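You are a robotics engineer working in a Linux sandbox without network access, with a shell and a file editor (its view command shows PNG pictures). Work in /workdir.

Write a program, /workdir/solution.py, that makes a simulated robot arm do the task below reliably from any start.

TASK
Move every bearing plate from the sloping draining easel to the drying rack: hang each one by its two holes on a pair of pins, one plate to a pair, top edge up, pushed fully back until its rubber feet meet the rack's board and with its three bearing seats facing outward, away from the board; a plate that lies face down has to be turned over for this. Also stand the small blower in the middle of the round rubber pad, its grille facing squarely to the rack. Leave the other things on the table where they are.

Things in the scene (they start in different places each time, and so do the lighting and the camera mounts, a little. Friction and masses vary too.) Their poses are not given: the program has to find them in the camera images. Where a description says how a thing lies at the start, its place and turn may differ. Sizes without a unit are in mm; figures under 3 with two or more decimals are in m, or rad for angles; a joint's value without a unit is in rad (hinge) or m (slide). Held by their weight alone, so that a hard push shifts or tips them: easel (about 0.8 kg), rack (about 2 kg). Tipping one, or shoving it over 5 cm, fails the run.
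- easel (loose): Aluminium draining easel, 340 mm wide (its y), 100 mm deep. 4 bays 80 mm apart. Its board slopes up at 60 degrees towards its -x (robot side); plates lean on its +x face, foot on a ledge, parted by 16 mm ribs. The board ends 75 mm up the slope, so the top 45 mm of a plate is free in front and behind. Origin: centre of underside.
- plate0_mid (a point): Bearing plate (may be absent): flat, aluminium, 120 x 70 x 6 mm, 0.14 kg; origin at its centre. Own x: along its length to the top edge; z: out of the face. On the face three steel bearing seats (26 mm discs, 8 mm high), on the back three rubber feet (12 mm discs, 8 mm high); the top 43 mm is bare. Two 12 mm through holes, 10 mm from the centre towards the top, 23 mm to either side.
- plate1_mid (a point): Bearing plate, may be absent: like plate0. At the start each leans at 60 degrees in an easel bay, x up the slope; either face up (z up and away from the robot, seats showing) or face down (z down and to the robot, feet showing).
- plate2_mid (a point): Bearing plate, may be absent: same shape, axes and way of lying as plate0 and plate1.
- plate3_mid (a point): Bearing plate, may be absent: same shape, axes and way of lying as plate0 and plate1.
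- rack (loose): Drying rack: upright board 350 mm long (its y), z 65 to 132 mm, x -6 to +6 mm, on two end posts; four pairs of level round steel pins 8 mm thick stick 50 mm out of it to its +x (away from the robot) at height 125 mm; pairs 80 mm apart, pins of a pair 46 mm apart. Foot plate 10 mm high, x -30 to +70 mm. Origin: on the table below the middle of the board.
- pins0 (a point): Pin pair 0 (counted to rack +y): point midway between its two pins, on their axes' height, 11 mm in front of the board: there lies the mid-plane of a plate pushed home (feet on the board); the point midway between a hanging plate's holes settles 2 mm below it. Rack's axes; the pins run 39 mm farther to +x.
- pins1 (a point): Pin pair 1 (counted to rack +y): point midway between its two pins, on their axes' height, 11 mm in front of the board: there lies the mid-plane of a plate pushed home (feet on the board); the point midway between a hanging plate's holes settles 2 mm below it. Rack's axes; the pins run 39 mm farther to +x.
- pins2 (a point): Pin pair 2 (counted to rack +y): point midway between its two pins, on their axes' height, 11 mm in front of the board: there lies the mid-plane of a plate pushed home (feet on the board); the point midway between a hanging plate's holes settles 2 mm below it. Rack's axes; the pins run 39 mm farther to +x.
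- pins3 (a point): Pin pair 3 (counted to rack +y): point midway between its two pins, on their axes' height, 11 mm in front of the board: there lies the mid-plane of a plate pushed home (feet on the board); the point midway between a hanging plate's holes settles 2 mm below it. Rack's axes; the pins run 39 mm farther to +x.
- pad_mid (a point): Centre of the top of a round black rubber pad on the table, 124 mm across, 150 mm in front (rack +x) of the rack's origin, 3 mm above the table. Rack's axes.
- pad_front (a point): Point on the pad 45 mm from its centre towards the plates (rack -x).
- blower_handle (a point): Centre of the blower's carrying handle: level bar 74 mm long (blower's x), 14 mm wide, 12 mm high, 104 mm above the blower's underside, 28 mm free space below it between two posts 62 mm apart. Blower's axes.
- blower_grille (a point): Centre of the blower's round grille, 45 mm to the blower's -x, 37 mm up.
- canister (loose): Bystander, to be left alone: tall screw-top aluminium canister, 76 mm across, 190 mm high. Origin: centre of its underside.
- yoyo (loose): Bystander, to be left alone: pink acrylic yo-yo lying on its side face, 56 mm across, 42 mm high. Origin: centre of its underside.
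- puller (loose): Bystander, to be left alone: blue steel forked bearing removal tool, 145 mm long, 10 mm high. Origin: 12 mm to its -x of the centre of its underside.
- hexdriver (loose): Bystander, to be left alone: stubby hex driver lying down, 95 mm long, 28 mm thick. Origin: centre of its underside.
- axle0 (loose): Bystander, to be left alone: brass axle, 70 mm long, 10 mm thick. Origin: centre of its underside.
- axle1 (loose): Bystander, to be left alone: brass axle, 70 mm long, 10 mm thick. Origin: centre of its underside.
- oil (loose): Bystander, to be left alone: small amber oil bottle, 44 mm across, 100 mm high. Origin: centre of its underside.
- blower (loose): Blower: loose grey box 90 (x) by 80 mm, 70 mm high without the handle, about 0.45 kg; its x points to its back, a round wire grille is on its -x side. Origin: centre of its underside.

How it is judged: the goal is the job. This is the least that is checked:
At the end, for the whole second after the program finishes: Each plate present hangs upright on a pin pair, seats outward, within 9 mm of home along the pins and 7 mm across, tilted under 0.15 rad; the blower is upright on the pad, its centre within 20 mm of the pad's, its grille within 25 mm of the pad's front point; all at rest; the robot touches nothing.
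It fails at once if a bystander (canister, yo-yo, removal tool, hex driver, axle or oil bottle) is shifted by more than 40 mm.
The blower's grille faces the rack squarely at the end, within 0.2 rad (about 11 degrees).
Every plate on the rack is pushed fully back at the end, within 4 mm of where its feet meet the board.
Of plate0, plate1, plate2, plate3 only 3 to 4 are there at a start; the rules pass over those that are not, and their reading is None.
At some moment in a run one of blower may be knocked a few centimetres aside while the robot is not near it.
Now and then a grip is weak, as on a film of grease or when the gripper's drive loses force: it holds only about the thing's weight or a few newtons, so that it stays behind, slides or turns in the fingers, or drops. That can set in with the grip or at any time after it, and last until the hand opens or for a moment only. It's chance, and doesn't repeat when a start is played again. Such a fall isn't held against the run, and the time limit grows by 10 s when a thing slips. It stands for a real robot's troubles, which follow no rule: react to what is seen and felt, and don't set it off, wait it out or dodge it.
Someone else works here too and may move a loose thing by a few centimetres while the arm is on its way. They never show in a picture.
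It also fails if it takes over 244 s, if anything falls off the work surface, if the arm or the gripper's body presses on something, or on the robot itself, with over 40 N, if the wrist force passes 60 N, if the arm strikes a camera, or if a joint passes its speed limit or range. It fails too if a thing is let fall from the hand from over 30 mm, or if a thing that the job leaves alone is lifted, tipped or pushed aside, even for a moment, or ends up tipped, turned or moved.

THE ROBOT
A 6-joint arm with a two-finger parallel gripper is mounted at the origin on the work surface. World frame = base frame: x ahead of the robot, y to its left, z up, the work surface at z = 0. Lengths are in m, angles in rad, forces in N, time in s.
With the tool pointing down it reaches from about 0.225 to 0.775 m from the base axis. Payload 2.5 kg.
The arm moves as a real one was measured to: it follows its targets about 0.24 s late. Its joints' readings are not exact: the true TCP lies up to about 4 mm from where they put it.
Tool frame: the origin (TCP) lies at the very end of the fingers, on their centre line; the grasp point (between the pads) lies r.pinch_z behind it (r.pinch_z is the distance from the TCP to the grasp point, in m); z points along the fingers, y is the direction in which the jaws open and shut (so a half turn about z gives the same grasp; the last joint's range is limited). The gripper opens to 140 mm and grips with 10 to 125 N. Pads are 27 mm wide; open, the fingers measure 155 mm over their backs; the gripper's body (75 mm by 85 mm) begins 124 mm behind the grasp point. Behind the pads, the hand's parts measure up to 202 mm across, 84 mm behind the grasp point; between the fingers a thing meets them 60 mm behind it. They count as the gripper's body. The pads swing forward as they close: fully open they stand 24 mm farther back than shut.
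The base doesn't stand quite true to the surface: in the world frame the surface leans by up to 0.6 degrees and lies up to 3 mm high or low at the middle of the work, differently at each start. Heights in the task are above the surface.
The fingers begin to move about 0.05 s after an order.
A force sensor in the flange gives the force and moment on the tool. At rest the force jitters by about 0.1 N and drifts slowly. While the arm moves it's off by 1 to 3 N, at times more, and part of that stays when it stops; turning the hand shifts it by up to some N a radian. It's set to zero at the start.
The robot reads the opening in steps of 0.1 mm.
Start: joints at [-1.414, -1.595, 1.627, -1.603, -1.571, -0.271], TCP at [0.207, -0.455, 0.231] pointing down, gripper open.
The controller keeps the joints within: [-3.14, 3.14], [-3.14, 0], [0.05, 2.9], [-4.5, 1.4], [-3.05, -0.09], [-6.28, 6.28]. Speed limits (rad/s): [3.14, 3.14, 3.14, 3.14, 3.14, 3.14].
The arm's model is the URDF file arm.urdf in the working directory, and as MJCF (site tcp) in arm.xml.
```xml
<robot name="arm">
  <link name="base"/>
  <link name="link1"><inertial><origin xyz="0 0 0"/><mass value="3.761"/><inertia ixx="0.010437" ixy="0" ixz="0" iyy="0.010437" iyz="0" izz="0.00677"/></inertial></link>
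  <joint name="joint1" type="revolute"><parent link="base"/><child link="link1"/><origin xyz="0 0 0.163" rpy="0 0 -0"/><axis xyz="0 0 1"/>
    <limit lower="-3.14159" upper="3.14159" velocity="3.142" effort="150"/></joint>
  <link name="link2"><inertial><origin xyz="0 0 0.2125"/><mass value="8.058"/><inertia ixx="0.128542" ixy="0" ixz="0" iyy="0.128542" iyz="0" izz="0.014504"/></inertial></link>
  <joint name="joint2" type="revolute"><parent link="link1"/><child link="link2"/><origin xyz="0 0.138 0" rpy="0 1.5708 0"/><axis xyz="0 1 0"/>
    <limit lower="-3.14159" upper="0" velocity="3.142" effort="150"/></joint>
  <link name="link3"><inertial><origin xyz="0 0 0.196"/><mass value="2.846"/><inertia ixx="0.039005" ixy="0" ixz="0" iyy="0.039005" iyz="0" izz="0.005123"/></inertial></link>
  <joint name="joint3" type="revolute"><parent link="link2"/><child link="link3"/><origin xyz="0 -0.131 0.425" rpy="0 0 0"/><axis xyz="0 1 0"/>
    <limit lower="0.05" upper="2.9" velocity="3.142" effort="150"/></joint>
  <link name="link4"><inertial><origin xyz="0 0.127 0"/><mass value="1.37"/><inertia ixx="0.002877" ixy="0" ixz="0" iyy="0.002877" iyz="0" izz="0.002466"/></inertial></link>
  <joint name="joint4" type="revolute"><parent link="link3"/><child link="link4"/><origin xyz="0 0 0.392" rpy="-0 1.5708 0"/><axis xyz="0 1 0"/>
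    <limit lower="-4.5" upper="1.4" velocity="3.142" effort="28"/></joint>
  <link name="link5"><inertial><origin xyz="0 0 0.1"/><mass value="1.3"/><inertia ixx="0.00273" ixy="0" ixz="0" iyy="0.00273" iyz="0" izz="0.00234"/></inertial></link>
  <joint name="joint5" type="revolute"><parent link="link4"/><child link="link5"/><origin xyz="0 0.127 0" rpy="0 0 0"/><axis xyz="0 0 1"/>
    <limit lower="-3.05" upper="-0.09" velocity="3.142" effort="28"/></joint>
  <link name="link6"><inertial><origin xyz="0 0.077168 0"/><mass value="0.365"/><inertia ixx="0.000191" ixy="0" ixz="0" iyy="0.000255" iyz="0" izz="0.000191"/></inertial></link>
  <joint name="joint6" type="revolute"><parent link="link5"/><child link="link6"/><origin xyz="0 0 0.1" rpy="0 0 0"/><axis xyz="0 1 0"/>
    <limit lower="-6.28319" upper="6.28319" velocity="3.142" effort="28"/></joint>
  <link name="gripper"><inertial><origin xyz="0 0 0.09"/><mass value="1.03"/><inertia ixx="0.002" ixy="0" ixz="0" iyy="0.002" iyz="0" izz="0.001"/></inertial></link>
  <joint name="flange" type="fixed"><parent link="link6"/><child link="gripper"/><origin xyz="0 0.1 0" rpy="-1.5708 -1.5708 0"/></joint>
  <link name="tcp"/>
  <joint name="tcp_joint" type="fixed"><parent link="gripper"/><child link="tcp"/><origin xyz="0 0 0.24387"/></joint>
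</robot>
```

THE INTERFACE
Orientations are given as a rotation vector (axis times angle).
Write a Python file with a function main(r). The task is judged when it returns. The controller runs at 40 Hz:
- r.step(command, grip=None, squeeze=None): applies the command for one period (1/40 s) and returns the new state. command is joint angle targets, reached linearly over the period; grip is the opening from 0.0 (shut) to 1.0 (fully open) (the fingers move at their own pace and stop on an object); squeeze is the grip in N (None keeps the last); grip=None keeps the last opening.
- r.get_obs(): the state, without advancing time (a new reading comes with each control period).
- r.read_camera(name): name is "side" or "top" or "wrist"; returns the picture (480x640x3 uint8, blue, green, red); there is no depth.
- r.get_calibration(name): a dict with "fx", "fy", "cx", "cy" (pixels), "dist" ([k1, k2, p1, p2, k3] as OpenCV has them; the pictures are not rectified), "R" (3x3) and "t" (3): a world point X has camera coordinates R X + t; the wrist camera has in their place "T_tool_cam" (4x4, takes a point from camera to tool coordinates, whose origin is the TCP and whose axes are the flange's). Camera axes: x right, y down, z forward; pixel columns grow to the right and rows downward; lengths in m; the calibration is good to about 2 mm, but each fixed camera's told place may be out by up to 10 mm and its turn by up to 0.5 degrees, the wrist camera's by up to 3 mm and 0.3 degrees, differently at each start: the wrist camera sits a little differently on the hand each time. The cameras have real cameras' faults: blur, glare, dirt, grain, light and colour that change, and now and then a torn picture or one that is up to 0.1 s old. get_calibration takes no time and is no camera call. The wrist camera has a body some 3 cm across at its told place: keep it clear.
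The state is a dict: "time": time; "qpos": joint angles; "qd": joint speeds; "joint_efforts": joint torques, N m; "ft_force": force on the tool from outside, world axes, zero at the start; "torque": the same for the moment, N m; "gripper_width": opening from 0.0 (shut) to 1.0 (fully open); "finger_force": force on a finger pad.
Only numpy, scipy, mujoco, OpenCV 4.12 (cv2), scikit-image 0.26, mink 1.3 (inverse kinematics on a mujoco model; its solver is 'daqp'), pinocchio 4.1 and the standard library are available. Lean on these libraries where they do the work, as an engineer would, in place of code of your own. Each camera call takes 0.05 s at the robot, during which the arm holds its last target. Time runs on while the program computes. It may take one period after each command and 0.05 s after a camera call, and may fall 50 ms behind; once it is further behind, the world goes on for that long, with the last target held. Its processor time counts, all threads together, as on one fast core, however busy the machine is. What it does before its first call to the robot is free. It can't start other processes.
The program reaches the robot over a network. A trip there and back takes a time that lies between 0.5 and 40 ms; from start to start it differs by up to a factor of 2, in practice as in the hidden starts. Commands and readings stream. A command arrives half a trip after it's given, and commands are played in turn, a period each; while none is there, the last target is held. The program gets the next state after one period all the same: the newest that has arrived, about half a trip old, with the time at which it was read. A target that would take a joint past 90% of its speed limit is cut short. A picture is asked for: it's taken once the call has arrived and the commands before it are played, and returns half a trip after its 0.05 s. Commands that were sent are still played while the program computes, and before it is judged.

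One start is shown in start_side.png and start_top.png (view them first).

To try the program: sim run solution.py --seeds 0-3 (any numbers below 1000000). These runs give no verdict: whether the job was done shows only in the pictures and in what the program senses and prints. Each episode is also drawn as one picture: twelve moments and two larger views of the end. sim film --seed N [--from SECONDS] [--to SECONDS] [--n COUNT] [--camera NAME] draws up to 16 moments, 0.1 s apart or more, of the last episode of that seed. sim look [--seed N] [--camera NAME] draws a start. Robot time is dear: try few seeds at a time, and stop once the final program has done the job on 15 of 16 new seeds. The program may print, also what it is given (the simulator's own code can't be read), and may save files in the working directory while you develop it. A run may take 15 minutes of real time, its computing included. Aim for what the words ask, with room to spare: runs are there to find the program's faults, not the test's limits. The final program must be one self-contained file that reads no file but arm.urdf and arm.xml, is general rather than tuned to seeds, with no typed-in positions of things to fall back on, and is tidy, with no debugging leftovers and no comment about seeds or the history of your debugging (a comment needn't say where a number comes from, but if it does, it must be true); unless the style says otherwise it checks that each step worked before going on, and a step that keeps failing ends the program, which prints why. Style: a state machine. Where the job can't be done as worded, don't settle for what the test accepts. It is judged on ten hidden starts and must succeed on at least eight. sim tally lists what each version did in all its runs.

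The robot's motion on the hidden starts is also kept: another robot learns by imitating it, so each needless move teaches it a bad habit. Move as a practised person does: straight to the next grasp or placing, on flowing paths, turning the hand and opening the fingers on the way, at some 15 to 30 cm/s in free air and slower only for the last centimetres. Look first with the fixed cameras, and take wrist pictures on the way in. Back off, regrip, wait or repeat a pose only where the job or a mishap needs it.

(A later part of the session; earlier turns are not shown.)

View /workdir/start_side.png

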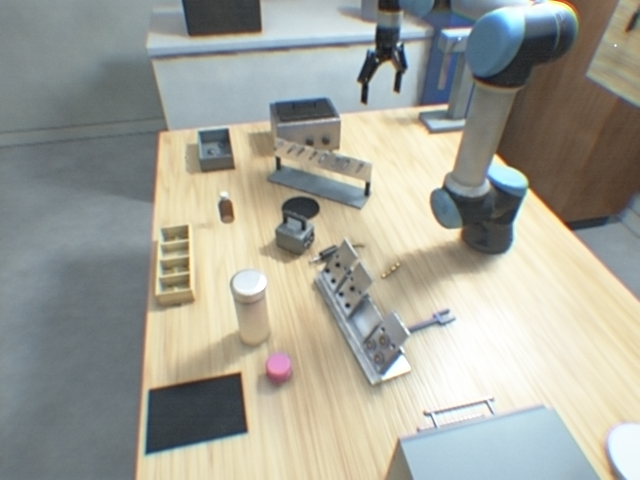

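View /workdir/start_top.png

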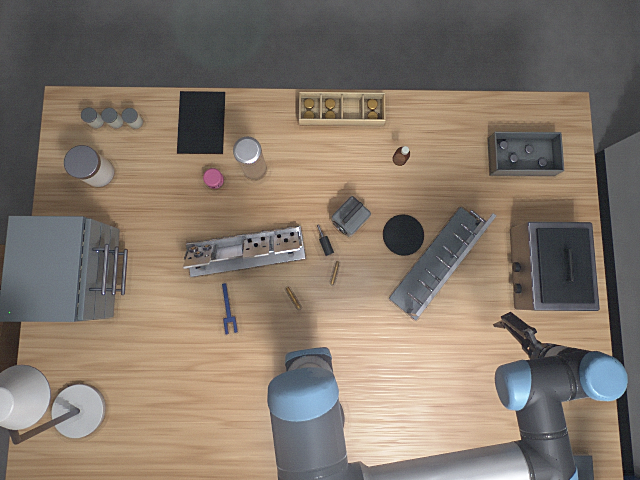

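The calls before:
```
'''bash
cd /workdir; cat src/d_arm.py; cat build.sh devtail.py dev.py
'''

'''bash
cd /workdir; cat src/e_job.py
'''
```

```text

# ---------------------------------------------------------------- arm

TICK = 0.025
FULL_OPENING = 0.140
LEAD = 0.13                                # targets run this far ahead, against the servos' lag
FAST, TURN_RATE = 0.28, 1.6
TOOL_DOWN = frame(rx=np.pi)


class Arm:
    """Smooth Cartesian moves, the gripper, the force sensor and the cameras."""

    def __init__(self, robot):
        self.kinematics = mink.Configuration(mujoco.MjModel.from_xml_path('arm.xml'))
        self.task = mink.FrameTask('tcp', 'site', position_cost=1.0, orientation_cost=0.3)
        self.limits = [mink.ConfigurationLimit(self.kinematics.model)]
        self.robot = robot
        self.state = robot.get_obs()
        self.history = [self.state]
        self.calibration = {name: robot.get_calibration(name) for name in ('top', 'wrist')}
        self.mount = np.array(self.calibration['wrist']['T_tool_cam'])
        self.opening, self.squeeze = FULL_OPENING, 40.0
        self.target = np.array(self.state['qpos'])
        self.place = self.coordinates(self.pose(), 0.0)

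    def forward(self, q):
        self.kinematics.update(q)
        return self.kinematics.get_transform_frame_to_world('tcp', 'site').as_matrix()

    def pose(self):
        return self.forward(self.state['qpos'])

    def solve(self, pose):
        self.kinematics.update(self.target)
        self.task.set_target(mink.SE3.from_matrix(pose))
        for _ in range(2):
            v = mink.solve_ik(self.kinematics, [self.task], 1.0, 'daqp', 1e-6, limits=self.limits)
            self.kinematics.integrate_inplace(v, 1.0)
        return self.kinematics.q

    @staticmethod
    def coordinates(pose, near_yaw):
        """A tool pose as position, tilt from straight down, and yaw within the wrist's range."""
        axis = np.cross(-Z, pose[:3, 2])
        tilt = unit(axis) * np.arctan2(np.linalg.norm(axis), -pose[2, 2])
        yaw = yaw_of(frame(0, 0, 0, *-tilt) @ pose)
        yaw += 2 * np.pi * np.round((near_yaw - yaw) / (2 * np.pi))
        twist = yaw - np.arctan2(pose[1, 3], pose[0, 3])
        if abs(twist) > 5.3:
            yaw -= 2 * np.pi * np.sign(twist)
        return np.r_[pose[:3, 3], tilt[:2], yaw]

    def tick(self):
        self.state = self.robot.step(self.target, grip=self.opening / FULL_OPENING,
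                                     squeeze=self.squeeze)
        self.history = self.history[-30:] + [self.state]

    def move(self, *legs, blend=0.45, stop_if=None):
        """Follow legs of (pose, speed) with rounded corners; False if stop_if cut that short."""
        n = int(blend / TICK)
        path = [self.place] * n
        for pose, speed in legs:
            start = path[-1]
            change = self.coordinates(pose, start[5]) - start
            swing = np.angle(complex(*pose[:2, 3]) / complex(*start[:2]))
            turn = np.linalg.norm([*change[3:5], change[5] - swing])     # as the wrist has to make it
            duration = max(np.linalg.norm(change[:3]) / speed, turn / TURN_RATE)
            count = max(1, round(duration / TICK))
            path += [start + change * (i + 1) / count for i in range(count)]
        path += [path[-1]] * n
        window = np.hanning(n + 2)[1:-1]
        path = np.transpose([np.convolve(c, window / window.sum(), 'valid') for c in np.transpose(path)])
        for p in (path + LEAD * np.gradient(path, TICK, axis=0))[1:]:
            self.place = p
            self.target = self.solve(frame(*p[:5]) @ frame(rz=p[5]) @ TOOL_DOWN)
            self.tick()
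            if stop_if is not None and stop_if():
                self.halt()
                return False
        return True

    def halt(self):
        """Stop where the arm is when moving slowly, or brake to where its target has got to."""
        if self.speed() < 0.1:
            self.target = np.array(self.state['qpos'])
            self.place = self.coordinates(self.pose(), self.place[5])
        self.tick()

    def speed(self):
        old, new = self.history[-min(3, len(self.history))], self.state
        gone = self.forward(new['qpos']) - self.forward(old['qpos'])
        return (np.linalg.norm(gone[:3, 3]) + 0.2 * np.linalg.norm(gone[:3, :3])) / (2 * TICK)

    def settle(self, speed):
        for _ in range(40):
            if self.speed() < speed:
                return
            self.tick()

    def width(self):
        return self.state['gripper_width'] * FULL_OPENING

    def fingers(self, opening):
        self.opening = opening
        self.tick()

    def await_fingers(self):
        """Wait until the fingers have reached their opening or press on something."""
        for _ in range(60):
            widths = [s['gripper_width'] * FULL_OPENING for s in self.history[-3:]]
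            pressing = self.opening < widths[-1] and self.state['finger_force'] > 0.5
            if abs(widths[-1] - self.opening) < 0.001 or (pressing and np.ptp(widths) < 0.0002):
                return
            self.tick()

    def jolt(self, key='ft_force'):
        """Recent change in a reading of the force sensor, whose offset wanders in motion."""
        values = np.array([s[key] for s in self.history])
        return values[-1] - np.median(values[-16:-4], axis=0)

    def side_force(self):
        """Recent change in the force across the fingertips, from the less noisy moment."""
        return np.cross(self.jolt('torque'), self.pose()[:3, 2]) / 0.26

    def top_picture(self):
        c = self.calibration['top']
        pose = np.eye(4)
        pose[:3, :3], pose[:3, 3] = c['R'], c['t']
        picture = Picture(self.robot.read_camera('top'), c, inv(pose), least_share=0.55)
        tcp = self.pose()[:3, 3]
        links = self.kinematics.data.xpos
        chain = np.array([*links[:3], links[3] + links[2] - links[1], *links[3:], tcp])
        pixels = picture.project(chain).astype(int).tolist()
        widths = 0.13 * c['fx'] / (picture.pose[2, 3] - chain[:, 2])
        for i in range(1, len(chain)):
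            cv2.line(picture.free, pixels[i - 1], pixels[i], 0, int(widths[i]))
        return picture

    def wrist_picture(self, speed=0.004):
        """A picture from the hand once it is slower than speed, with the fingers masked out."""
        self.settle(speed)
        image = self.robot.read_camera('wrist')
        self.state = self.robot.get_obs()
        picture = Picture(image, self.calibration['wrist'], self.pose() @ self.mount)
        half = self.width() / 2
        for x, y, z in ((0.017, half + 0.014, 0), (0.0, half + 0.030, 0), (-0.011, 0.2, 0)):
            corners = picture.project(apply(self.pose(), [(x, -y, z), (x, y, z)]))
            (left, right), row = np.sort(corners[:, 0]).clip(0).astype(int), int(corners[:, 1].mean())
            picture.free[row:, left:right] = 0
        return picture

    def hand_view(self, picture):
        """The same wrist picture with the tool frame for its world, and nothing masked."""
        view = copy.copy(picture)
        view.pose, view.free = self.mount, np.ones_like(picture.free)
        return view

    def calibrate_mount(self):
        """Correct the wrist camera's place by where it sees the fully open fingertips."""
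        view = Picture(self.robot.read_camera('wrist'), self.calibration['wrist'], self.mount)
        rough = view.search(open_fingers_model, [frame(z=z) for z in span(0.003, 0.003)],
                            0.006, 0.001, 1.2)
        fit = view.refine(open_fingers_model, rough.pose, (0.003,) * 3 + (0.002, 0.002, 0.003),
                          prior=np.eye(4))
        if fit.score > 0.5:
            self.mount = inv(fit.pose) @ self.mount
        return fit.score > 0.5

cat src/[a-e]_*.py > solution.py; cat solution.py devtail.py > devsol.py; sed 's/^PROBE=False/PROBE=True/' devsol.py > devprobe.py
sed 's/^BACK=False/BACK=True/' devsol.py > devback.py
sed 's/^DROP=None/DROP=True/' devsol.py > devdrop.py

# ======== development wrapper
import pickle, time as _t, traceback, sys
np.set_printoptions(precision=2,suppress=True,linewidth=170)
PROBE=False
BACK=False
DROP=None
FIRST=False
def _xy(T): return np.r_[T[:3,3]*1e3,np.degrees(yaw_of(T))].round(1)
class _R:
    def __init__(s,r): s.r=r; s.log=[]; s.shots=[]; s.state=''; s.job=None; s.dropped=False; s.n=0; g=np.random.default_rng(int(abs(r.get_calibration('top')['t']).sum()*1e7%1e6)); s.when=g.integers(20,105); s.which=g.integers(0,3)
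    def __getattr__(s,n): return getattr(s.r,n)
    def step(s,q,**k):
        if DROP and s.state=='carry_plate' and not s.dropped and len(s.job.hung)==s.which:
            s.n+=1
            if s.n>s.when: k=dict(k,grip=.12)
            if s.n>s.when+5: s.dropped=True; print('   DROPPED at',s.job.arm.pose()[:3,3])
        o=s.r.step(q,**k); s.log.append((np.array(q),k,o,s.state)); return o
    def read_camera(s,n):
        im=s.r.read_camera(n); j=s.job
        snap={k:(v.pose.copy() if isinstance(v,Thing) else copy.deepcopy(v)) for k,v in vars(j).items() if k not in('arm',)}
        s.shots.append(dict(cam=n,im=im,obs=s.r.get_obs(),state=s.state,mount=j.arm.mount.copy(),**snap)); return im
def _spy(name,fmt):
    f=globals()[name]
    def g(*a,**k):
        v=f(*a,**k); print('     ',name,fmt(v,*a)); return v
    globals()[name]=g
_spy('find_plate',lambda v,p,ps,*a:f'{v[0].score:.2f} face {v[1]} d={_xy(inv(ps[len(ps)//2])@v[0].pose@inv(a[1]))}')
_spy('measure_held',lambda v,*a:f'{v.score:.2f} {_xy(inv(HELD)@v.pose)}')
_spy('measure_rack',lambda v,p,m,r,*a:f'{v.score:.2f} d={_xy(inv(r)@v.pose)} tilt {np.degrees(v.pose[2,:2])}')
_spy('find_hanging',lambda v,p,r,*a:f'{v.score:.2f} {_xy(inv(r)@v.pose)[0]}')
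_spy('find_lying_plate',lambda v,*a:f'{v.score:.2f} {_xy(v.pose)}')
_spy('find_blower',lambda v,*a:f'{v.score:.2f} {_xy(v.pose)}')
#,lambda v,p,r,*a:f'{v.score:.2f} shift {_xy(inv(r)@v.pose)[1:3]} rack {_xy(v.pose)} tilt {np.degrees(v.pose[2,:2])}')
def _probe(job):
    arm=job.arm; res=[]
    arm.move((job.tool_for(.03,*PIN_SEARCH[job.misses]),.05),blend=.3); 
    def touch(c,d,ax):
        arm.move((job.tool_for(.03,*c),.02),blend=.2)
        for _ in range(17): arm.tick()
        F0=np.mean([s['ft_force'] for s in arm.history[-8:]],0); dirn=job.rack.pose[:3,ax]*np.sign(d[ax-1])
        arm.move((job.tool_for(.03,*(np.array(c)+d)),.004),blend=.1,stop_if=lambda:-(arm.state['ft_force']-F0)@dirn>2.0)
        return (apply(inv(job.rack.pose)@arm.pose()@job.held,HOLES*X)-(0,BAYS[job.pair],PIN_HEIGHT))[ax]
    c=list(PIN_SEARCH[job.misses])
    zs=[touch(c,np.array([0,s*.005]),2) for s in (1,-1)]; c[1]=np.mean(zs)
    ys=[0]
    print('      TRUTH centre y,z',np.array(c)*1e3,'range',np.ptp(ys)*1e3,np.ptp(zs)*1e3)
    job.arm.robot.truth.append((arm.state['time'],job.rack.pose.copy(),job.held.copy(),job.pair,c))
    arm.move((job.tool_for(.022,*c),.03),(job.tool_for(.0165,*c),.015),blend=.3)
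def main(r):
    R=_R(r); R.truth=[]; job=Job(R); R.job=job; state=job.survey
    try:
        while state is not None:
            R.state=state.__name__; a=job.arm
            print(f"{a.state['time']:.1f} {R.state} w={a.width()*1e3:.1f} f={a.state['finger_force']:.0f}", (f"x={apply(inv(job.rack.pose)@a.pose()@job.held,HOLES*X)[0]*1e3:.1f}" if R.state=='release' else job.faces if R.state=='choose' else ''))
            if PROBE and R.state=='release': _probe(job)
            if BACK and R.state=='grasp_blower':
                a.move((job.blower@frame(z=.195)@frame(ry=.35)@TOOL_DOWN,.2)); R.state='back'; a.wrist_picture(); a.move((job.blower@frame(z=.195)@frame(ry=-.35)@frame(rz=np.pi)@TOOL_DOWN,.2)); R.state='grasp_blower'
            state=state()
    except GiveUp as why: print('GIVEUP',why)
    except Exception: print(traceback.format_exc())
    finally:
        for n in ('top','side'): R.state='end'; R.read_camera(n)
        key='%d'%(abs(r.get_calibration('top')['t']).sum()*1e7%1e6)
        print('key',key)
        pickle.dump(dict(cal={n:r.get_calibration(n) for n in ('top','side','wrist')},shots=R.shots,log=R.log,truth=R.truth),open(f'd/run_{key}.pkl','wb'))
import pickle,glob,cv2,numpy as np,time
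np.set_printoptions(precision=4,suppress=True,linewidth=170)
def load(*parts):
    ns={}; exec(compile(''.join(open(f).read() for f in sorted(glob.glob('src/*.py')) if f[4] in parts),'sol','exec'),ns); return ns
globals().update(load('a','b','c'))
def fixed(im,c):
    T=np.eye(4);T[:3,:3]=c['R'];T[:3,3]=c['t']; return Picture(im,c,inv(T))
def draw(pic,items,k=2,roi=None,gain=True):
    im=pic.image
    if gain: im=np.clip(im*(140/max(np.median(im),1)),0,255).astype(np.uint8) if np.median(im)<120 else im
    z=cv2.resize(im,None,fx=k,fy=k,interpolation=cv2.INTER_CUBIC)
    for m,T in items:
        e,px,n=pic.lay_out(m,T)
        for p,kd in zip(px,e.kind): cv2.circle(z,tuple(int(a) for a in ((p+.5)*k-.5)*16),16,[(0,0,255),(255,0,0),(0,200,0)][kd],-1,cv2.LINE_AA,4)
    if roi: z=z[roi[1]*k:roi[3]*k,roi[0]*k:roi[2]*k]
    return z
def grid(I,n):
    I=list(I); I+=[I[0]*0]*(-len(I)%n); return np.vstack([np.hstack(I[i:i+n]) for i in range(0,len(I),n)])
def txt(im,s,y=16): return cv2.putText(np.ascontiguousarray(im),s,(4,y),0,.5,(255,0,0),2)
def xy(T): return np.r_[T[:3,3]*1e3,np.degrees(yaw_of(T))].round(1)
globals().update(load('a','b','c','d','e'))
from kin import fk
_init=Picture.__init__
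def _i(s,im,*a,**k): _init(s,im,*a,**k); s.image=im
Picture.__init__=_i
def run(key): return pickle.load(open(f'd/run_{key}.pkl','rb'))
class _FA(Arm):
    def __init__(s): s.kinematics = mink.Configuration(mujoco.MjModel.from_xml_path('arm.xml'))
    def settle(s,*a,**k): pass
_fa=_FA()
def shot(D,s):
    class R:
        read_camera=lambda _,n:s['im']
        get_obs=lambda _:s['obs']
    _fa.robot=R(); _fa.state=s['obs']; _fa.calibration=D['cal']; _fa.mount=s['mount']
    return _fa.wrist_picture() if s['cam']=='wrist' else _fa.top_picture() if s['cam']=='top' else fixed(s['im'],D['cal']['side'])
def trace(D,t0,t1,every=2):
    for q,k,o,st in [l for l in D['log'] if t0<=l[2]['time']<=t1][::every]:
        print('%.2f'%o['time'],st,(fk(o['qpos'])[:3,3]*1e3).round(1),((fk(q)-fk(o['qpos']))[:3,3]*1e3).round(1),o['ft_force'].round(1),o['torque'].round(2),round(o['gripper_width']*140,1),round(o['finger_force'],1))
def speedplot(D,t0=0,t1=1e9):
    L=[l for l in D['log'] if t0<=l[2]['time']<=t1]; t=np.array([l[2]['time'] for l in L]); P=np.array([fk(l[2]['qpos'])[:3,3] for l in L])
    v=np.linalg.norm(P[2:]-P[:-2],axis=1)/np.maximum(t[2:]-t[:-2],.01); im=np.full((400,1800,3),255,np.uint8); X_=lambda t_:((t_-t[0])/(t[-1]-t[0])*1790).astype(int)
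    F=np.array([l[2]['ft_force'] for l in L])
    for y in (0,.1,.2,.3): cv2.line(im,(0,int(390-y*1000)),(1800,int(390-y*1000)),(220,220,220))
    cv2.polylines(im,[np.c_[X_(t[1:-1]),390-v*1000].astype(np.int32)],False,(0,0,0))
    for i,c in enumerate(((0,0,255),(0,180,0),(255,0,0))): cv2.polylines(im,[np.c_[X_(t),150-F[:,i]*5].astype(np.int32)],False,c)
    k=0
    for i in range(len(L)):
        if i==0 or L[i][3]!=L[i-1][3]: x=int(X_(t[i])); k+=1; cv2.line(im,(x,0),(x,400),(200,200,200)); cv2.putText(im,'%s %.1f'%(L[i][3][:7],t[i]),(x,12+12*(k%3)),0,.4,0)
    return im
fa=_fa
```

```text

# ---------------------------------------------------------------- the job

NARROW = 0.036                             # opening for a plate's top
TRAVEL_Z = 0.215                           # fingertips' height over plates, rack and blower
CARRY_Z = 0.240                            # the same with a plate hanging from them
CAREFUL = 0.045                            # speed at which a fingertip may meet something unharmed
ON_HANDLE = frame(z=0.087) @ frame(rz=np.pi) @ TOOL_DOWN       # tool in blower, camera at the grille
ON_EDGES = frame(0.030, 0, -0.002, ry=0.44) @ frame(rz=np.pi) @ TOOL_DOWN    # tool in a lying plate
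AT_TIPS = PIN_TIP + 0.003                  # rack x of a plate whose back is at the pins' tips
PIN_SEARCH = ((0, 0), (0, -0.0028), (0, 0.0028), (0.0025, 0), (-0.0025, 0), (0, -0.006), (0, 0.006))


class GiveUp(Exception):
    pass


class Thing:
    """A thing's best known pose, which the wrist camera sets and the top camera watches."""

    def __init__(self, pose):
        self.pose = self.seen = pose
        self.correction = np.eye(4)        # from the top camera's pose to the wrist camera's

    def from_top(self, seen):
        if distance(seen, self.seen) < 0.003 and abs(yaw_of(inv(seen) @ self.seen)) < 0.02:
            self.correction = inv(seen) @ self.pose
        else:
            self.pose = at_height(seen @ self.correction, self.pose[2, 3])
        self.seen = seen


class Job:
    """The state machine: each state is a method that returns the next state."""

    def __init__(self, robot):
        self.arm = Arm(robot)
        self.lookout = self.arm.pose()     # from here the arm hides nothing from the top camera
        self.failures = Counter()
        self.easel = self.rack = None      # Things
        self.blower = self.fallen = None   # poses
        self.rack_height_sigma = 0.004
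        self.faces = {}                    # bay -> UP or DOWN, for the plates on the easel
        self.hung = []                     # pin pairs that carry a plate
        self.total = 0                     # plates to hang
        self.bay = self.pair = None        # where the present plate comes from and goes to
        self.grasp = None                  # tool pose for the next or last grasp
        self.held = None                   # pose of the held plate in the tool frame
        self.aim = None                    # tool position at the pins' tips, as last measured
        self.misses = 0

    def run(self):
        state = self.survey
        while state is not None:
            state = state()

    def failed(self, why, then, limit=4):
        self.failures[why] += 1
        if self.failures[why] > limit:
            raise GiveUp(why)
        print(f"{self.arm.state['time']:.1f} s: {why}; trying again")
        return then

    def bumped(self):
        return np.linalg.norm(self.arm.jolt()) > 7

    def empty(self):
        return self.arm.width() < 0.002

    def rise(self):
        """A first leg that takes the fingers straight up, clear of everything."""
        pose = self.arm.pose()
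        return at_height(pose, max(TRAVEL_Z, pose[2, 3])), 0.2

    def reach_in(self, depth):
        """Move to self.grasp, carefully for the last depth; back out again on a bump."""
        before = self.grasp @ frame(z=-depth)
        if self.arm.move((before, 0.18), (self.grasp, CAREFUL), blend=0.4, stop_if=self.bumped):
            return True
        self.arm.move((self.arm.pose() @ frame(z=-0.03), 0.1), blend=0.2)
        return False

    def let_go(self, opening=NARROW):
        self.arm.fingers(opening)
        self.arm.await_fingers()

    # ---- looking from above

    def survey(self):
        if not self.arm.calibrate_mount():
            return self.failed('fingertips not seen by the wrist camera', self.survey)
        return self.find_things

    def find_things(self):
        picture = self.arm.top_picture()
        rack, easel = find_fixtures(picture)
        if min(rack.score, easel.score) < 0.5:
            return self.failed('rack or easel not found', self.find_things)
        self.rack, self.easel = Thing(rack.pose), Thing(easel.pose)
        self.faces = read_bays(picture, easel.pose)
        self.total = len(self.faces)
        if self.total < 3:
            return self.failed('fewer than three plates seen', self.find_things)
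        return self.choose

    def track(self, picture, thing, model):
        fit = relocate(picture, model, thing.seen)
        if fit.score > 0.55:
            thing.from_top(fit.pose)
        return fit.score > 0.55

    def from_top(self, pose):
        """A pose from the top camera, less the error that camera showed at the rack."""
        return shifted(pose, (self.rack.seen @ self.rack.correction - self.rack.seen)[:3, 3])

    def resurvey(self):
        """After a mishap: get out of the top camera's way and take stock."""
        self.arm.opening = NARROW
        self.arm.move(self.rise(), (self.lookout, FAST))
        picture = self.arm.top_picture()
        if not (self.track(picture, self.easel, easel_model)
                and self.track(picture, self.rack, rack_model(self.hung))):
            return self.failed('easel or rack lost from view', self.resurvey)
        self.faces = read_bays(picture, self.easel.seen)
        return self.choose

    def choose(self):
        if self.faces:
            self.bay = min(self.faces,
                           key=lambda b: distance(self.easel.pose @ bay_pose(b), self.rack.pose))
            self.pair = max(p for p in range(4) if p not in self.hung)
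            return self.look_at_plate
        return self.find_fallen if len(self.hung) < self.total else self.find_blower

    # ---- from the easel to the rack

    def look_at_plate(self):
        """Arrive with the hand already turned so that the seats will face outward at the rack."""
        side = -self.faces[self.bay]
        bay = self.easel.pose @ frame(y=BAYS[self.bay])
        view = level(bay) @ frame(0, -0.02 * side, TRAVEL_Z, rz=side * np.pi / 2) @ TOOL_DOWN
        self.arm.opening = NARROW
        self.arm.move(self.rise(), (view, FAST))
        picture = self.arm.wrist_picture(0.008)
        sigma = (0.01, 0.01, 0, 0, 0, 0.03)
        fit, face = find_plate(picture, [bay], 0.022, LEAN, sigma)
        if fit.score < 0.5:
            fit, face = find_plate(picture, turns(bay, 0.16, 0.08), 0.05, LEAN, sigma)
        if fit.score < 0.45:
            return self.failed('plate not seen in its bay', self.resurvey)
        self.easel.pose = fit.pose @ inv(bay_pose(self.bay))
        if distance(fit.pose, bay @ LEAN) > 0.035 or face != self.faces[self.bay]:
            self.faces[self.bay] = face
            return self.failed('plate not as expected', self.look_at_plate)
        # The fingers close a little in front of the plate, so as not to press on the easel.
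        self.grasp = fit.pose @ frame(z=0.001) @ (np.eye(4) if face == UP else TURN_OVER) @ inv(HELD)
        return self.grasp_plate

    def grasp_plate(self):
        arm = self.arm
        if not self.reach_in(0.042):
            return self.failed('bumped on the way to the plate', self.look_at_plate)
        view = arm.hand_view(arm.wrist_picture(0.02))
        edge = view.search(top_edge_model, [HELD @ frame(x) for x in span(0.005, 0.0025)],
                           (0.005, 0.006), 0.0005, 0.8)
        if edge.score > 0.4:
            arm.fingers(0.0)
            self.track(arm.top_picture(), self.rack, rack_model(self.hung))
            arm.await_fingers()
            if 0.002 < arm.width() < 0.009:
                self.held, self.aim, self.misses = HELD, None, 0
                return self.carry_plate
            self.let_go()
        arm.move((self.grasp @ frame(z=-0.045), 0.12), blend=0.3)
        return self.failed('plate not between the fingers', self.look_at_plate)

    def tool_for(self, x, y=0.0, z=0.0):
        """Tool pose that puts the held plate's holes on the pins' axes, x from the rack's origin."""
        plate = frame(x, BAYS[self.pair] + y, PIN_HEIGHT - HOLES + z) @ UPRIGHT
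        return self.rack.pose @ plate @ inv(self.held)

    def holes(self):
        """The point between the held plate's holes, from the root of the present pair's axis."""
        point = apply(inv(self.rack.pose) @ self.arm.pose() @ self.held, HOLES * X)
        return point - (0, BAYS[self.pair], PIN_HEIGHT)

    def hover(self):
        return self.tool_for(0.100, z=0.035)

    def carry_plate(self):
        outward = self.easel.pose[:3, 0]
        out = shifted(self.grasp, 0.03 * Z - 0.006 * outward)
        up = at_height(shifted(level(self.grasp), 0.012 * outward), CARRY_Z) @ TOOL_DOWN
        over = at_height(self.tool_for(0.150), CARRY_Z - 0.01)
        if self.arm.move((out, 0.1), (up, 0.22), (over, FAST), (self.hover(), 0.2), stop_if=self.empty):
            del self.faces[self.bay]
            return self.align
        near = distance(self.arm.pose(), self.grasp) < 0.03
        return self.failed('plate slipped from the fingers', self.look_at_plate if near else self.resurvey)

    def see_rack(self, picture):
        fit = measure_rack(picture, rack_model(self.hung, close=True), self.rack.pose,
                           self.rack_height_sigma)
        if fit.score > 0.4:
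            self.rack.pose = fit.pose
            self.rack_height_sigma = 0.0008
        return fit.score > 0.4

    def align(self):
        """Measure the pins and the plate in the fingers in one picture."""
        picture = self.arm.wrist_picture()
        if self.empty():
            return self.failed('plate slipped from the fingers', self.resurvey)
        if not self.see_rack(picture):
            self.arm.move((shifted(self.arm.pose(), 0.015 * Z), 0.1))
            self.track(self.arm.top_picture(), self.rack, rack_model(self.hung))
            return self.failed('pins not seen', self.align)
        held = measure_held(self.arm.hand_view(picture), self.held)
        if held.score > 0.4:
            # The plates stand equally high on the easel, so the earlier ones tell the depth too.
            depth = apply(inv(HELD), held.pose[:3, 3])[0]
            as_before = self.hung and abs(depth) < 0.0035
            self.held = held.pose @ frame(-0.4 * depth if as_before else 0)
        aim = self.tool_for(PIN_TIP)[:3, 3]
        if self.aim is not None and np.linalg.norm((aim - self.aim) @ self.rack.pose[:3, 1:3]) < 0.002:
            self.misses += 1               # nothing new was seen, so try beside the last aim
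        else:
            self.misses = 0
        if self.misses == len(PIN_SEARCH):
            raise GiveUp('the plate does not go onto its pins')
        self.aim = aim
        return self.thread

    def push(self, *legs):
        """Follow legs, then press the plate on towards the board; stop at the first resistance."""
        y, z = PIN_SEARCH[self.misses]
        outward = self.rack.pose[:3, 0]
        legs += ((PIN_HOME + 0.005, 0.08), (PIN_HOME - 0.004, 0.015))
        ahead = [(self.tool_for(x, y, z), speed) for x, speed in legs if x < self.holes()[0]]
        self.arm.move(*ahead, blend=0.3,
                      stop_if=lambda: self.empty() or self.arm.side_force() @ outward > 2.0)

    def thread(self):
        """Slide the plate onto the pins and back until its feet meet the board."""
        if self.holes()[0] < AT_TIPS + 0.006:         # the rack has come closer
            self.arm.move((self.tool_for(AT_TIPS + 0.01, *self.holes()[1:]), 0.07), blend=0.25)
        self.push((AT_TIPS + 0.013, 0.11), (AT_TIPS + 0.005, 0.06), (AT_TIPS - 0.003, 0.022))
        return self.check_home

    def check_home(self):
        """The rack may have been moved meanwhile, so look before letting go."""
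        if self.empty():
            return self.failed('plate slipped from the fingers', self.resurvey)
        if self.holes()[0] < AT_TIPS - 0.005 and self.see_rack(self.arm.wrist_picture(0.02)):
            x, y, _ = self.holes()
            on_pins = x < AT_TIPS - 0.005 and abs(y - PIN_SEARCH[self.misses][0]) < 0.005
            if on_pins and x < PIN_HOME + 0.002:
                return self.release
            if on_pins:
                return self.failed('plate not yet at the board', self.push_on)
        back = max(AT_TIPS - self.holes()[0], 0) + 0.009
        self.arm.move((shifted(self.arm.pose(), back * self.rack.pose[:3, 0]), 0.07), blend=0.25)
        return self.failed('plate missed the pins', self.align, 12)

    def push_on(self):
        self.push()
        return self.check_home

    def release(self):
        self.arm.fingers(NARROW)
        depth = apply(inv(HELD), self.held[:3, 3])[0] - PIN_SEARCH[self.misses][1]
        if abs(depth) < (0.0045 if self.hung else 0.007):
            self.easel.pose = shifted(self.easel.pose, depth / LEAN[2, 0] * Z)
        self.hung.append(self.pair)
        if self.faces:
            self.track(self.arm.top_picture(), self.easel, easel_model)
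        self.arm.await_fingers()
        return self.choose

    def push_home(self):
        """Take a hanging plate by its top again and push it back to the board."""
        self.hung.remove(self.pair)
        self.arm.opening = NARROW
        self.arm.move(self.rise(), (at_height(self.grasp, TRAVEL_Z), FAST))
        if not self.reach_in(0.042):
            raise GiveUp('cannot reach a plate that hangs off the board')
        self.arm.fingers(0.0)
        self.arm.await_fingers()
        self.held, self.misses = HELD, 0
        self.push()
        self.let_go()
        self.hung.append(self.pair)
        return self.inspect

    # ---- a plate that has fallen goes back onto the easel

    def find_fallen(self):
        if distance(self.arm.pose(), self.lookout) > 0.01:
            return self.resurvey
        fit = find_lying_plate(self.arm.top_picture())
        if fit.score < 0.4:
            return self.failed('fallen plate not found', self.find_fallen, 2)
        self.fallen = self.from_top(fit.pose)
        return self.look_at_fallen

    def look_at_fallen(self):
        spot = level(self.fallen) @ inv(FLAT)
        self.arm.opening = 0.088
        self.arm.move(self.rise(), (spot @ frame(0.03, 0, TRAVEL_Z - 0.02, rz=np.pi) @ TOOL_DOWN, FAST))
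        picture = self.arm.wrist_picture()
        fit, face = find_plate(picture, turns(spot, 0.16, 0.08), 0.02, FLAT,
                               (0.01, 0.01, 0.003, 0.05, 0.05, 0.1))
        if fit.score < 0.45:
            return self.failed('fallen plate not seen from the hand', self.resurvey, 2)
        self.fallen, self.grasp = fit.pose, fit.pose @ ON_EDGES
        self.bay = 1
        self.faces[self.bay] = face
        return self.grasp_fallen

    def grasp_fallen(self):
        """Feel for the table with the fingertips, then close just above it on the long edges."""
        arm = self.arm
        touch = shifted(self.grasp, 0.008 * Z)
        arm.move((shifted(self.grasp, 0.09 * Z), 0.2), (shifted(self.grasp, 0.02 * Z), 0.1), (touch, 0.03),
                 (shifted(self.grasp, -0.014 * Z), 0.018), stop_if=lambda: arm.pose()[2, 3] < 0.1
                 and arm.jolt()[2] > 4)
        self.grasp = shifted(arm.pose(), 0.005 * Z)
        arm.move((self.grasp, 0.03), blend=0.15)
        arm.fingers(0.0)
        arm.await_fingers()
        if not 0.064 < arm.width() < 0.074:
            self.let_go(0.088)
            del self.faces[self.bay]
            return self.failed('fallen plate missed', self.resurvey, 2)
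        self.held = inv(arm.pose()) @ self.fallen
        self.held[1, 3] = 0
        return self.return_fallen

    def return_fallen(self):
        arm = self.arm

        def tool_at(up, out):
            return self.easel.pose @ bay_pose(self.bay) @ frame(up, 0, out) @ inv(self.held)

        def lost():
            return arm.width() < 0.06
        above = tool_at(0.045, 0.035)
        if arm.move((at_height(self.grasp, 0.17), 0.18), (at_height(above, TRAVEL_Z + 0.02), 0.25),
                    (above, 0.15), stop_if=lost):
            picture = arm.wrist_picture()
            rough = picture.search(easel_model, turns(self.easel.pose, 0.04, 0.02), 0.012, 0.0015, 1.2)
            fit = picture.refine(easel_model, rough.pose, (0.005, 0.005, 0, 0, 0, 0.03))
            if fit.score > 0.4:
                self.easel.pose = fit.pose
            arm.move((tool_at(0.02, 0.003), 0.08), (tool_at(0.008, 0.002), 0.05),
                     (tool_at(-0.008, 0.002), 0.018), blend=0.3,
                     stop_if=lambda: lost() or arm.jolt()[2] > 3.5)
        if lost():
            return self.failed('plate slipped from the fingers', self.resurvey)
        self.let_go(0.088)
        arm.move((arm.pose() @ frame(z=-0.05), 0.12), self.rise())
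        return self.look_at_plate

    # ---- the blower

    def find_blower(self):
        fit = find_blower(self.arm.top_picture())
        if fit.score < 0.55:
            return self.failed('blower not found', self.resurvey)
        # The end towards the robot is looked at first.
        away = fit.pose[:3, 0] @ fit.pose[:3, 3] > 0
        self.blower = self.from_top(fit.pose @ frame(rz=0 if away else np.pi))
        return self.look_at_blower

    def look_at_blower(self):
        self.arm.opening = 0.046
        view = self.blower @ frame(z=0.195) @ frame(ry=-0.35) @ frame(rz=np.pi) @ TOOL_DOWN
        self.arm.move(self.rise(), (view, FAST))
        picture = self.arm.wrist_picture(0.02)
        fit = first_good((picture.refine(model, picture.search(
            model, turns(self.blower, turn, 0.06), reach, 0.003, 2.0).pose, (0.01, 0.01, 0.002, 0, 0, 0.1))
            for model, reach, turn in ((blower_model, 0.018, 0.06), (blower_over_pad_model, 0.018, 0.06),
                                       (blower_model, 0.07, 0.48))), 0.5)
        if fit.score < 0.4:
            return self.failed('blower not seen from the hand', self.resurvey)
        self.blower = fit.pose
        if not shows_grille(picture, fit.pose):
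            self.blower = fit.pose @ frame(rz=np.pi)
            return self.failed('no grille on this end of the blower', self.look_at_blower)
        self.grasp = fit.pose @ ON_HANDLE
        return self.grasp_blower

    def grasp_blower(self):
        arm = self.arm
        if not self.reach_in(0.034):
            return self.failed('bumped on the way to the blower', self.look_at_blower)
        arm.squeeze = 60.0
        arm.fingers(0.0)
        self.track(arm.top_picture(), self.rack, rack_model(self.hung))
        arm.await_fingers()
        if not 0.008 < arm.width() < 0.018:
            self.let_go(0.046)
            return self.failed('handle missed', self.look_at_blower)
        return self.carry_blower

    def on_pad(self):
        return self.rack.pose @ frame(PAD_OFFSET, 0, 0.003)

    def carry_blower(self):
        lifted = shifted(self.grasp, 0.06 * Z)
        over = shifted(self.on_pad() @ ON_HANDLE, 0.055 * Z)
        if self.arm.move((lifted, 0.18), (over, 0.25), (shifted(over, -0.02 * Z), 0.12), stop_if=self.empty):
            return self.place_blower
        return self.blower_slipped

    def blower_slipped(self):
        self.let_go(0.046)
        near = distance(self.arm.pose(), self.grasp) < 0.03
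        return self.failed('blower slipped from the fingers', self.look_at_blower if near else self.resurvey)

    def place_blower(self):
        arm = self.arm
        picture = arm.wrist_picture(0.03)
        self.see_rack(picture)
        view = copy.copy(picture)
        view.pose = arm.mount
        held = inv(ON_HANDLE)
        rough = view.search(blower_over_pad_model, [held @ frame(z=z) for z in (0, -0.007, -0.014, -0.021)],
                            (0.024, 0.002), 0.002, 2.0)
        fit = view.refine(blower_over_pad_model, rough.pose, (0.01, 0.002, 0.005, 0, 0, 0.01))
        if fit.score > 0.4:
            held = fit.pose
        goal = self.on_pad() @ inv(held)
        arm.move((shifted(goal, 0.016 * Z), 0.09), (shifted(goal, 0.007 * Z), 0.04),
                 (shifted(goal, -0.012 * Z), 0.016), blend=0.3,
                 stop_if=lambda: self.empty() or arm.jolt()[2] > 3)
        if self.empty():
            return self.blower_slipped
        self.let_go(0.046)
        return self.inspect

    def inspect(self):
        """One picture from over the pad shows the rack, the plates and the blower."""
        view = self.on_pad() @ frame(-0.005, 0, 0.105) @ ON_HANDLE
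        if distance(self.arm.pose(), view) < 0.04:
            self.arm.move((view, 0.2))
        else:
            self.arm.move(self.rise(), (at_height(view, TRAVEL_Z), FAST), (view, 0.15))
        picture = self.arm.wrist_picture(0.01)
        if not self.see_rack(picture):
            return self.failed('rack not seen at the last check', self.inspect)
        for pair in self.hung:
            plate = find_hanging(picture, self.rack.pose, pair)
            if plate.score > 0.6 and apply(inv(self.rack.pose), plate.pose[:3, 3])[0] > PIN_HOME + 0.0035:
                self.pair, self.grasp = pair, plate.pose @ inv(HELD)
                return self.failed('a plate hangs off the board', self.push_home)
        rough = picture.search(blower_over_pad_model, turns(self.on_pad(), 0.18, 0.06), 0.024, 0.003, 2.0)
        fit = picture.refine(blower_over_pad_model, rough.pose, (0.01, 0.01, 0, 0, 0, 0.1))
        if fit.score < 0.35:
            return self.failed('blower not seen on the pad', self.resurvey)
        error = inv(self.on_pad()) @ fit.pose
        if distance(error, np.eye(4)) > 0.010 or abs(yaw_of(error)) > 0.1:
            self.blower = fit.pose
            return self.failed('blower stands off the middle of the pad', self.look_at_blower)
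        print(f'Done: {len(self.hung)} plates hung, blower on its pad.')
        return None


def main(r):
    try:
        Job(r).run()
    except GiveUp as why:
        print(f'Stopped: {why}.')
```

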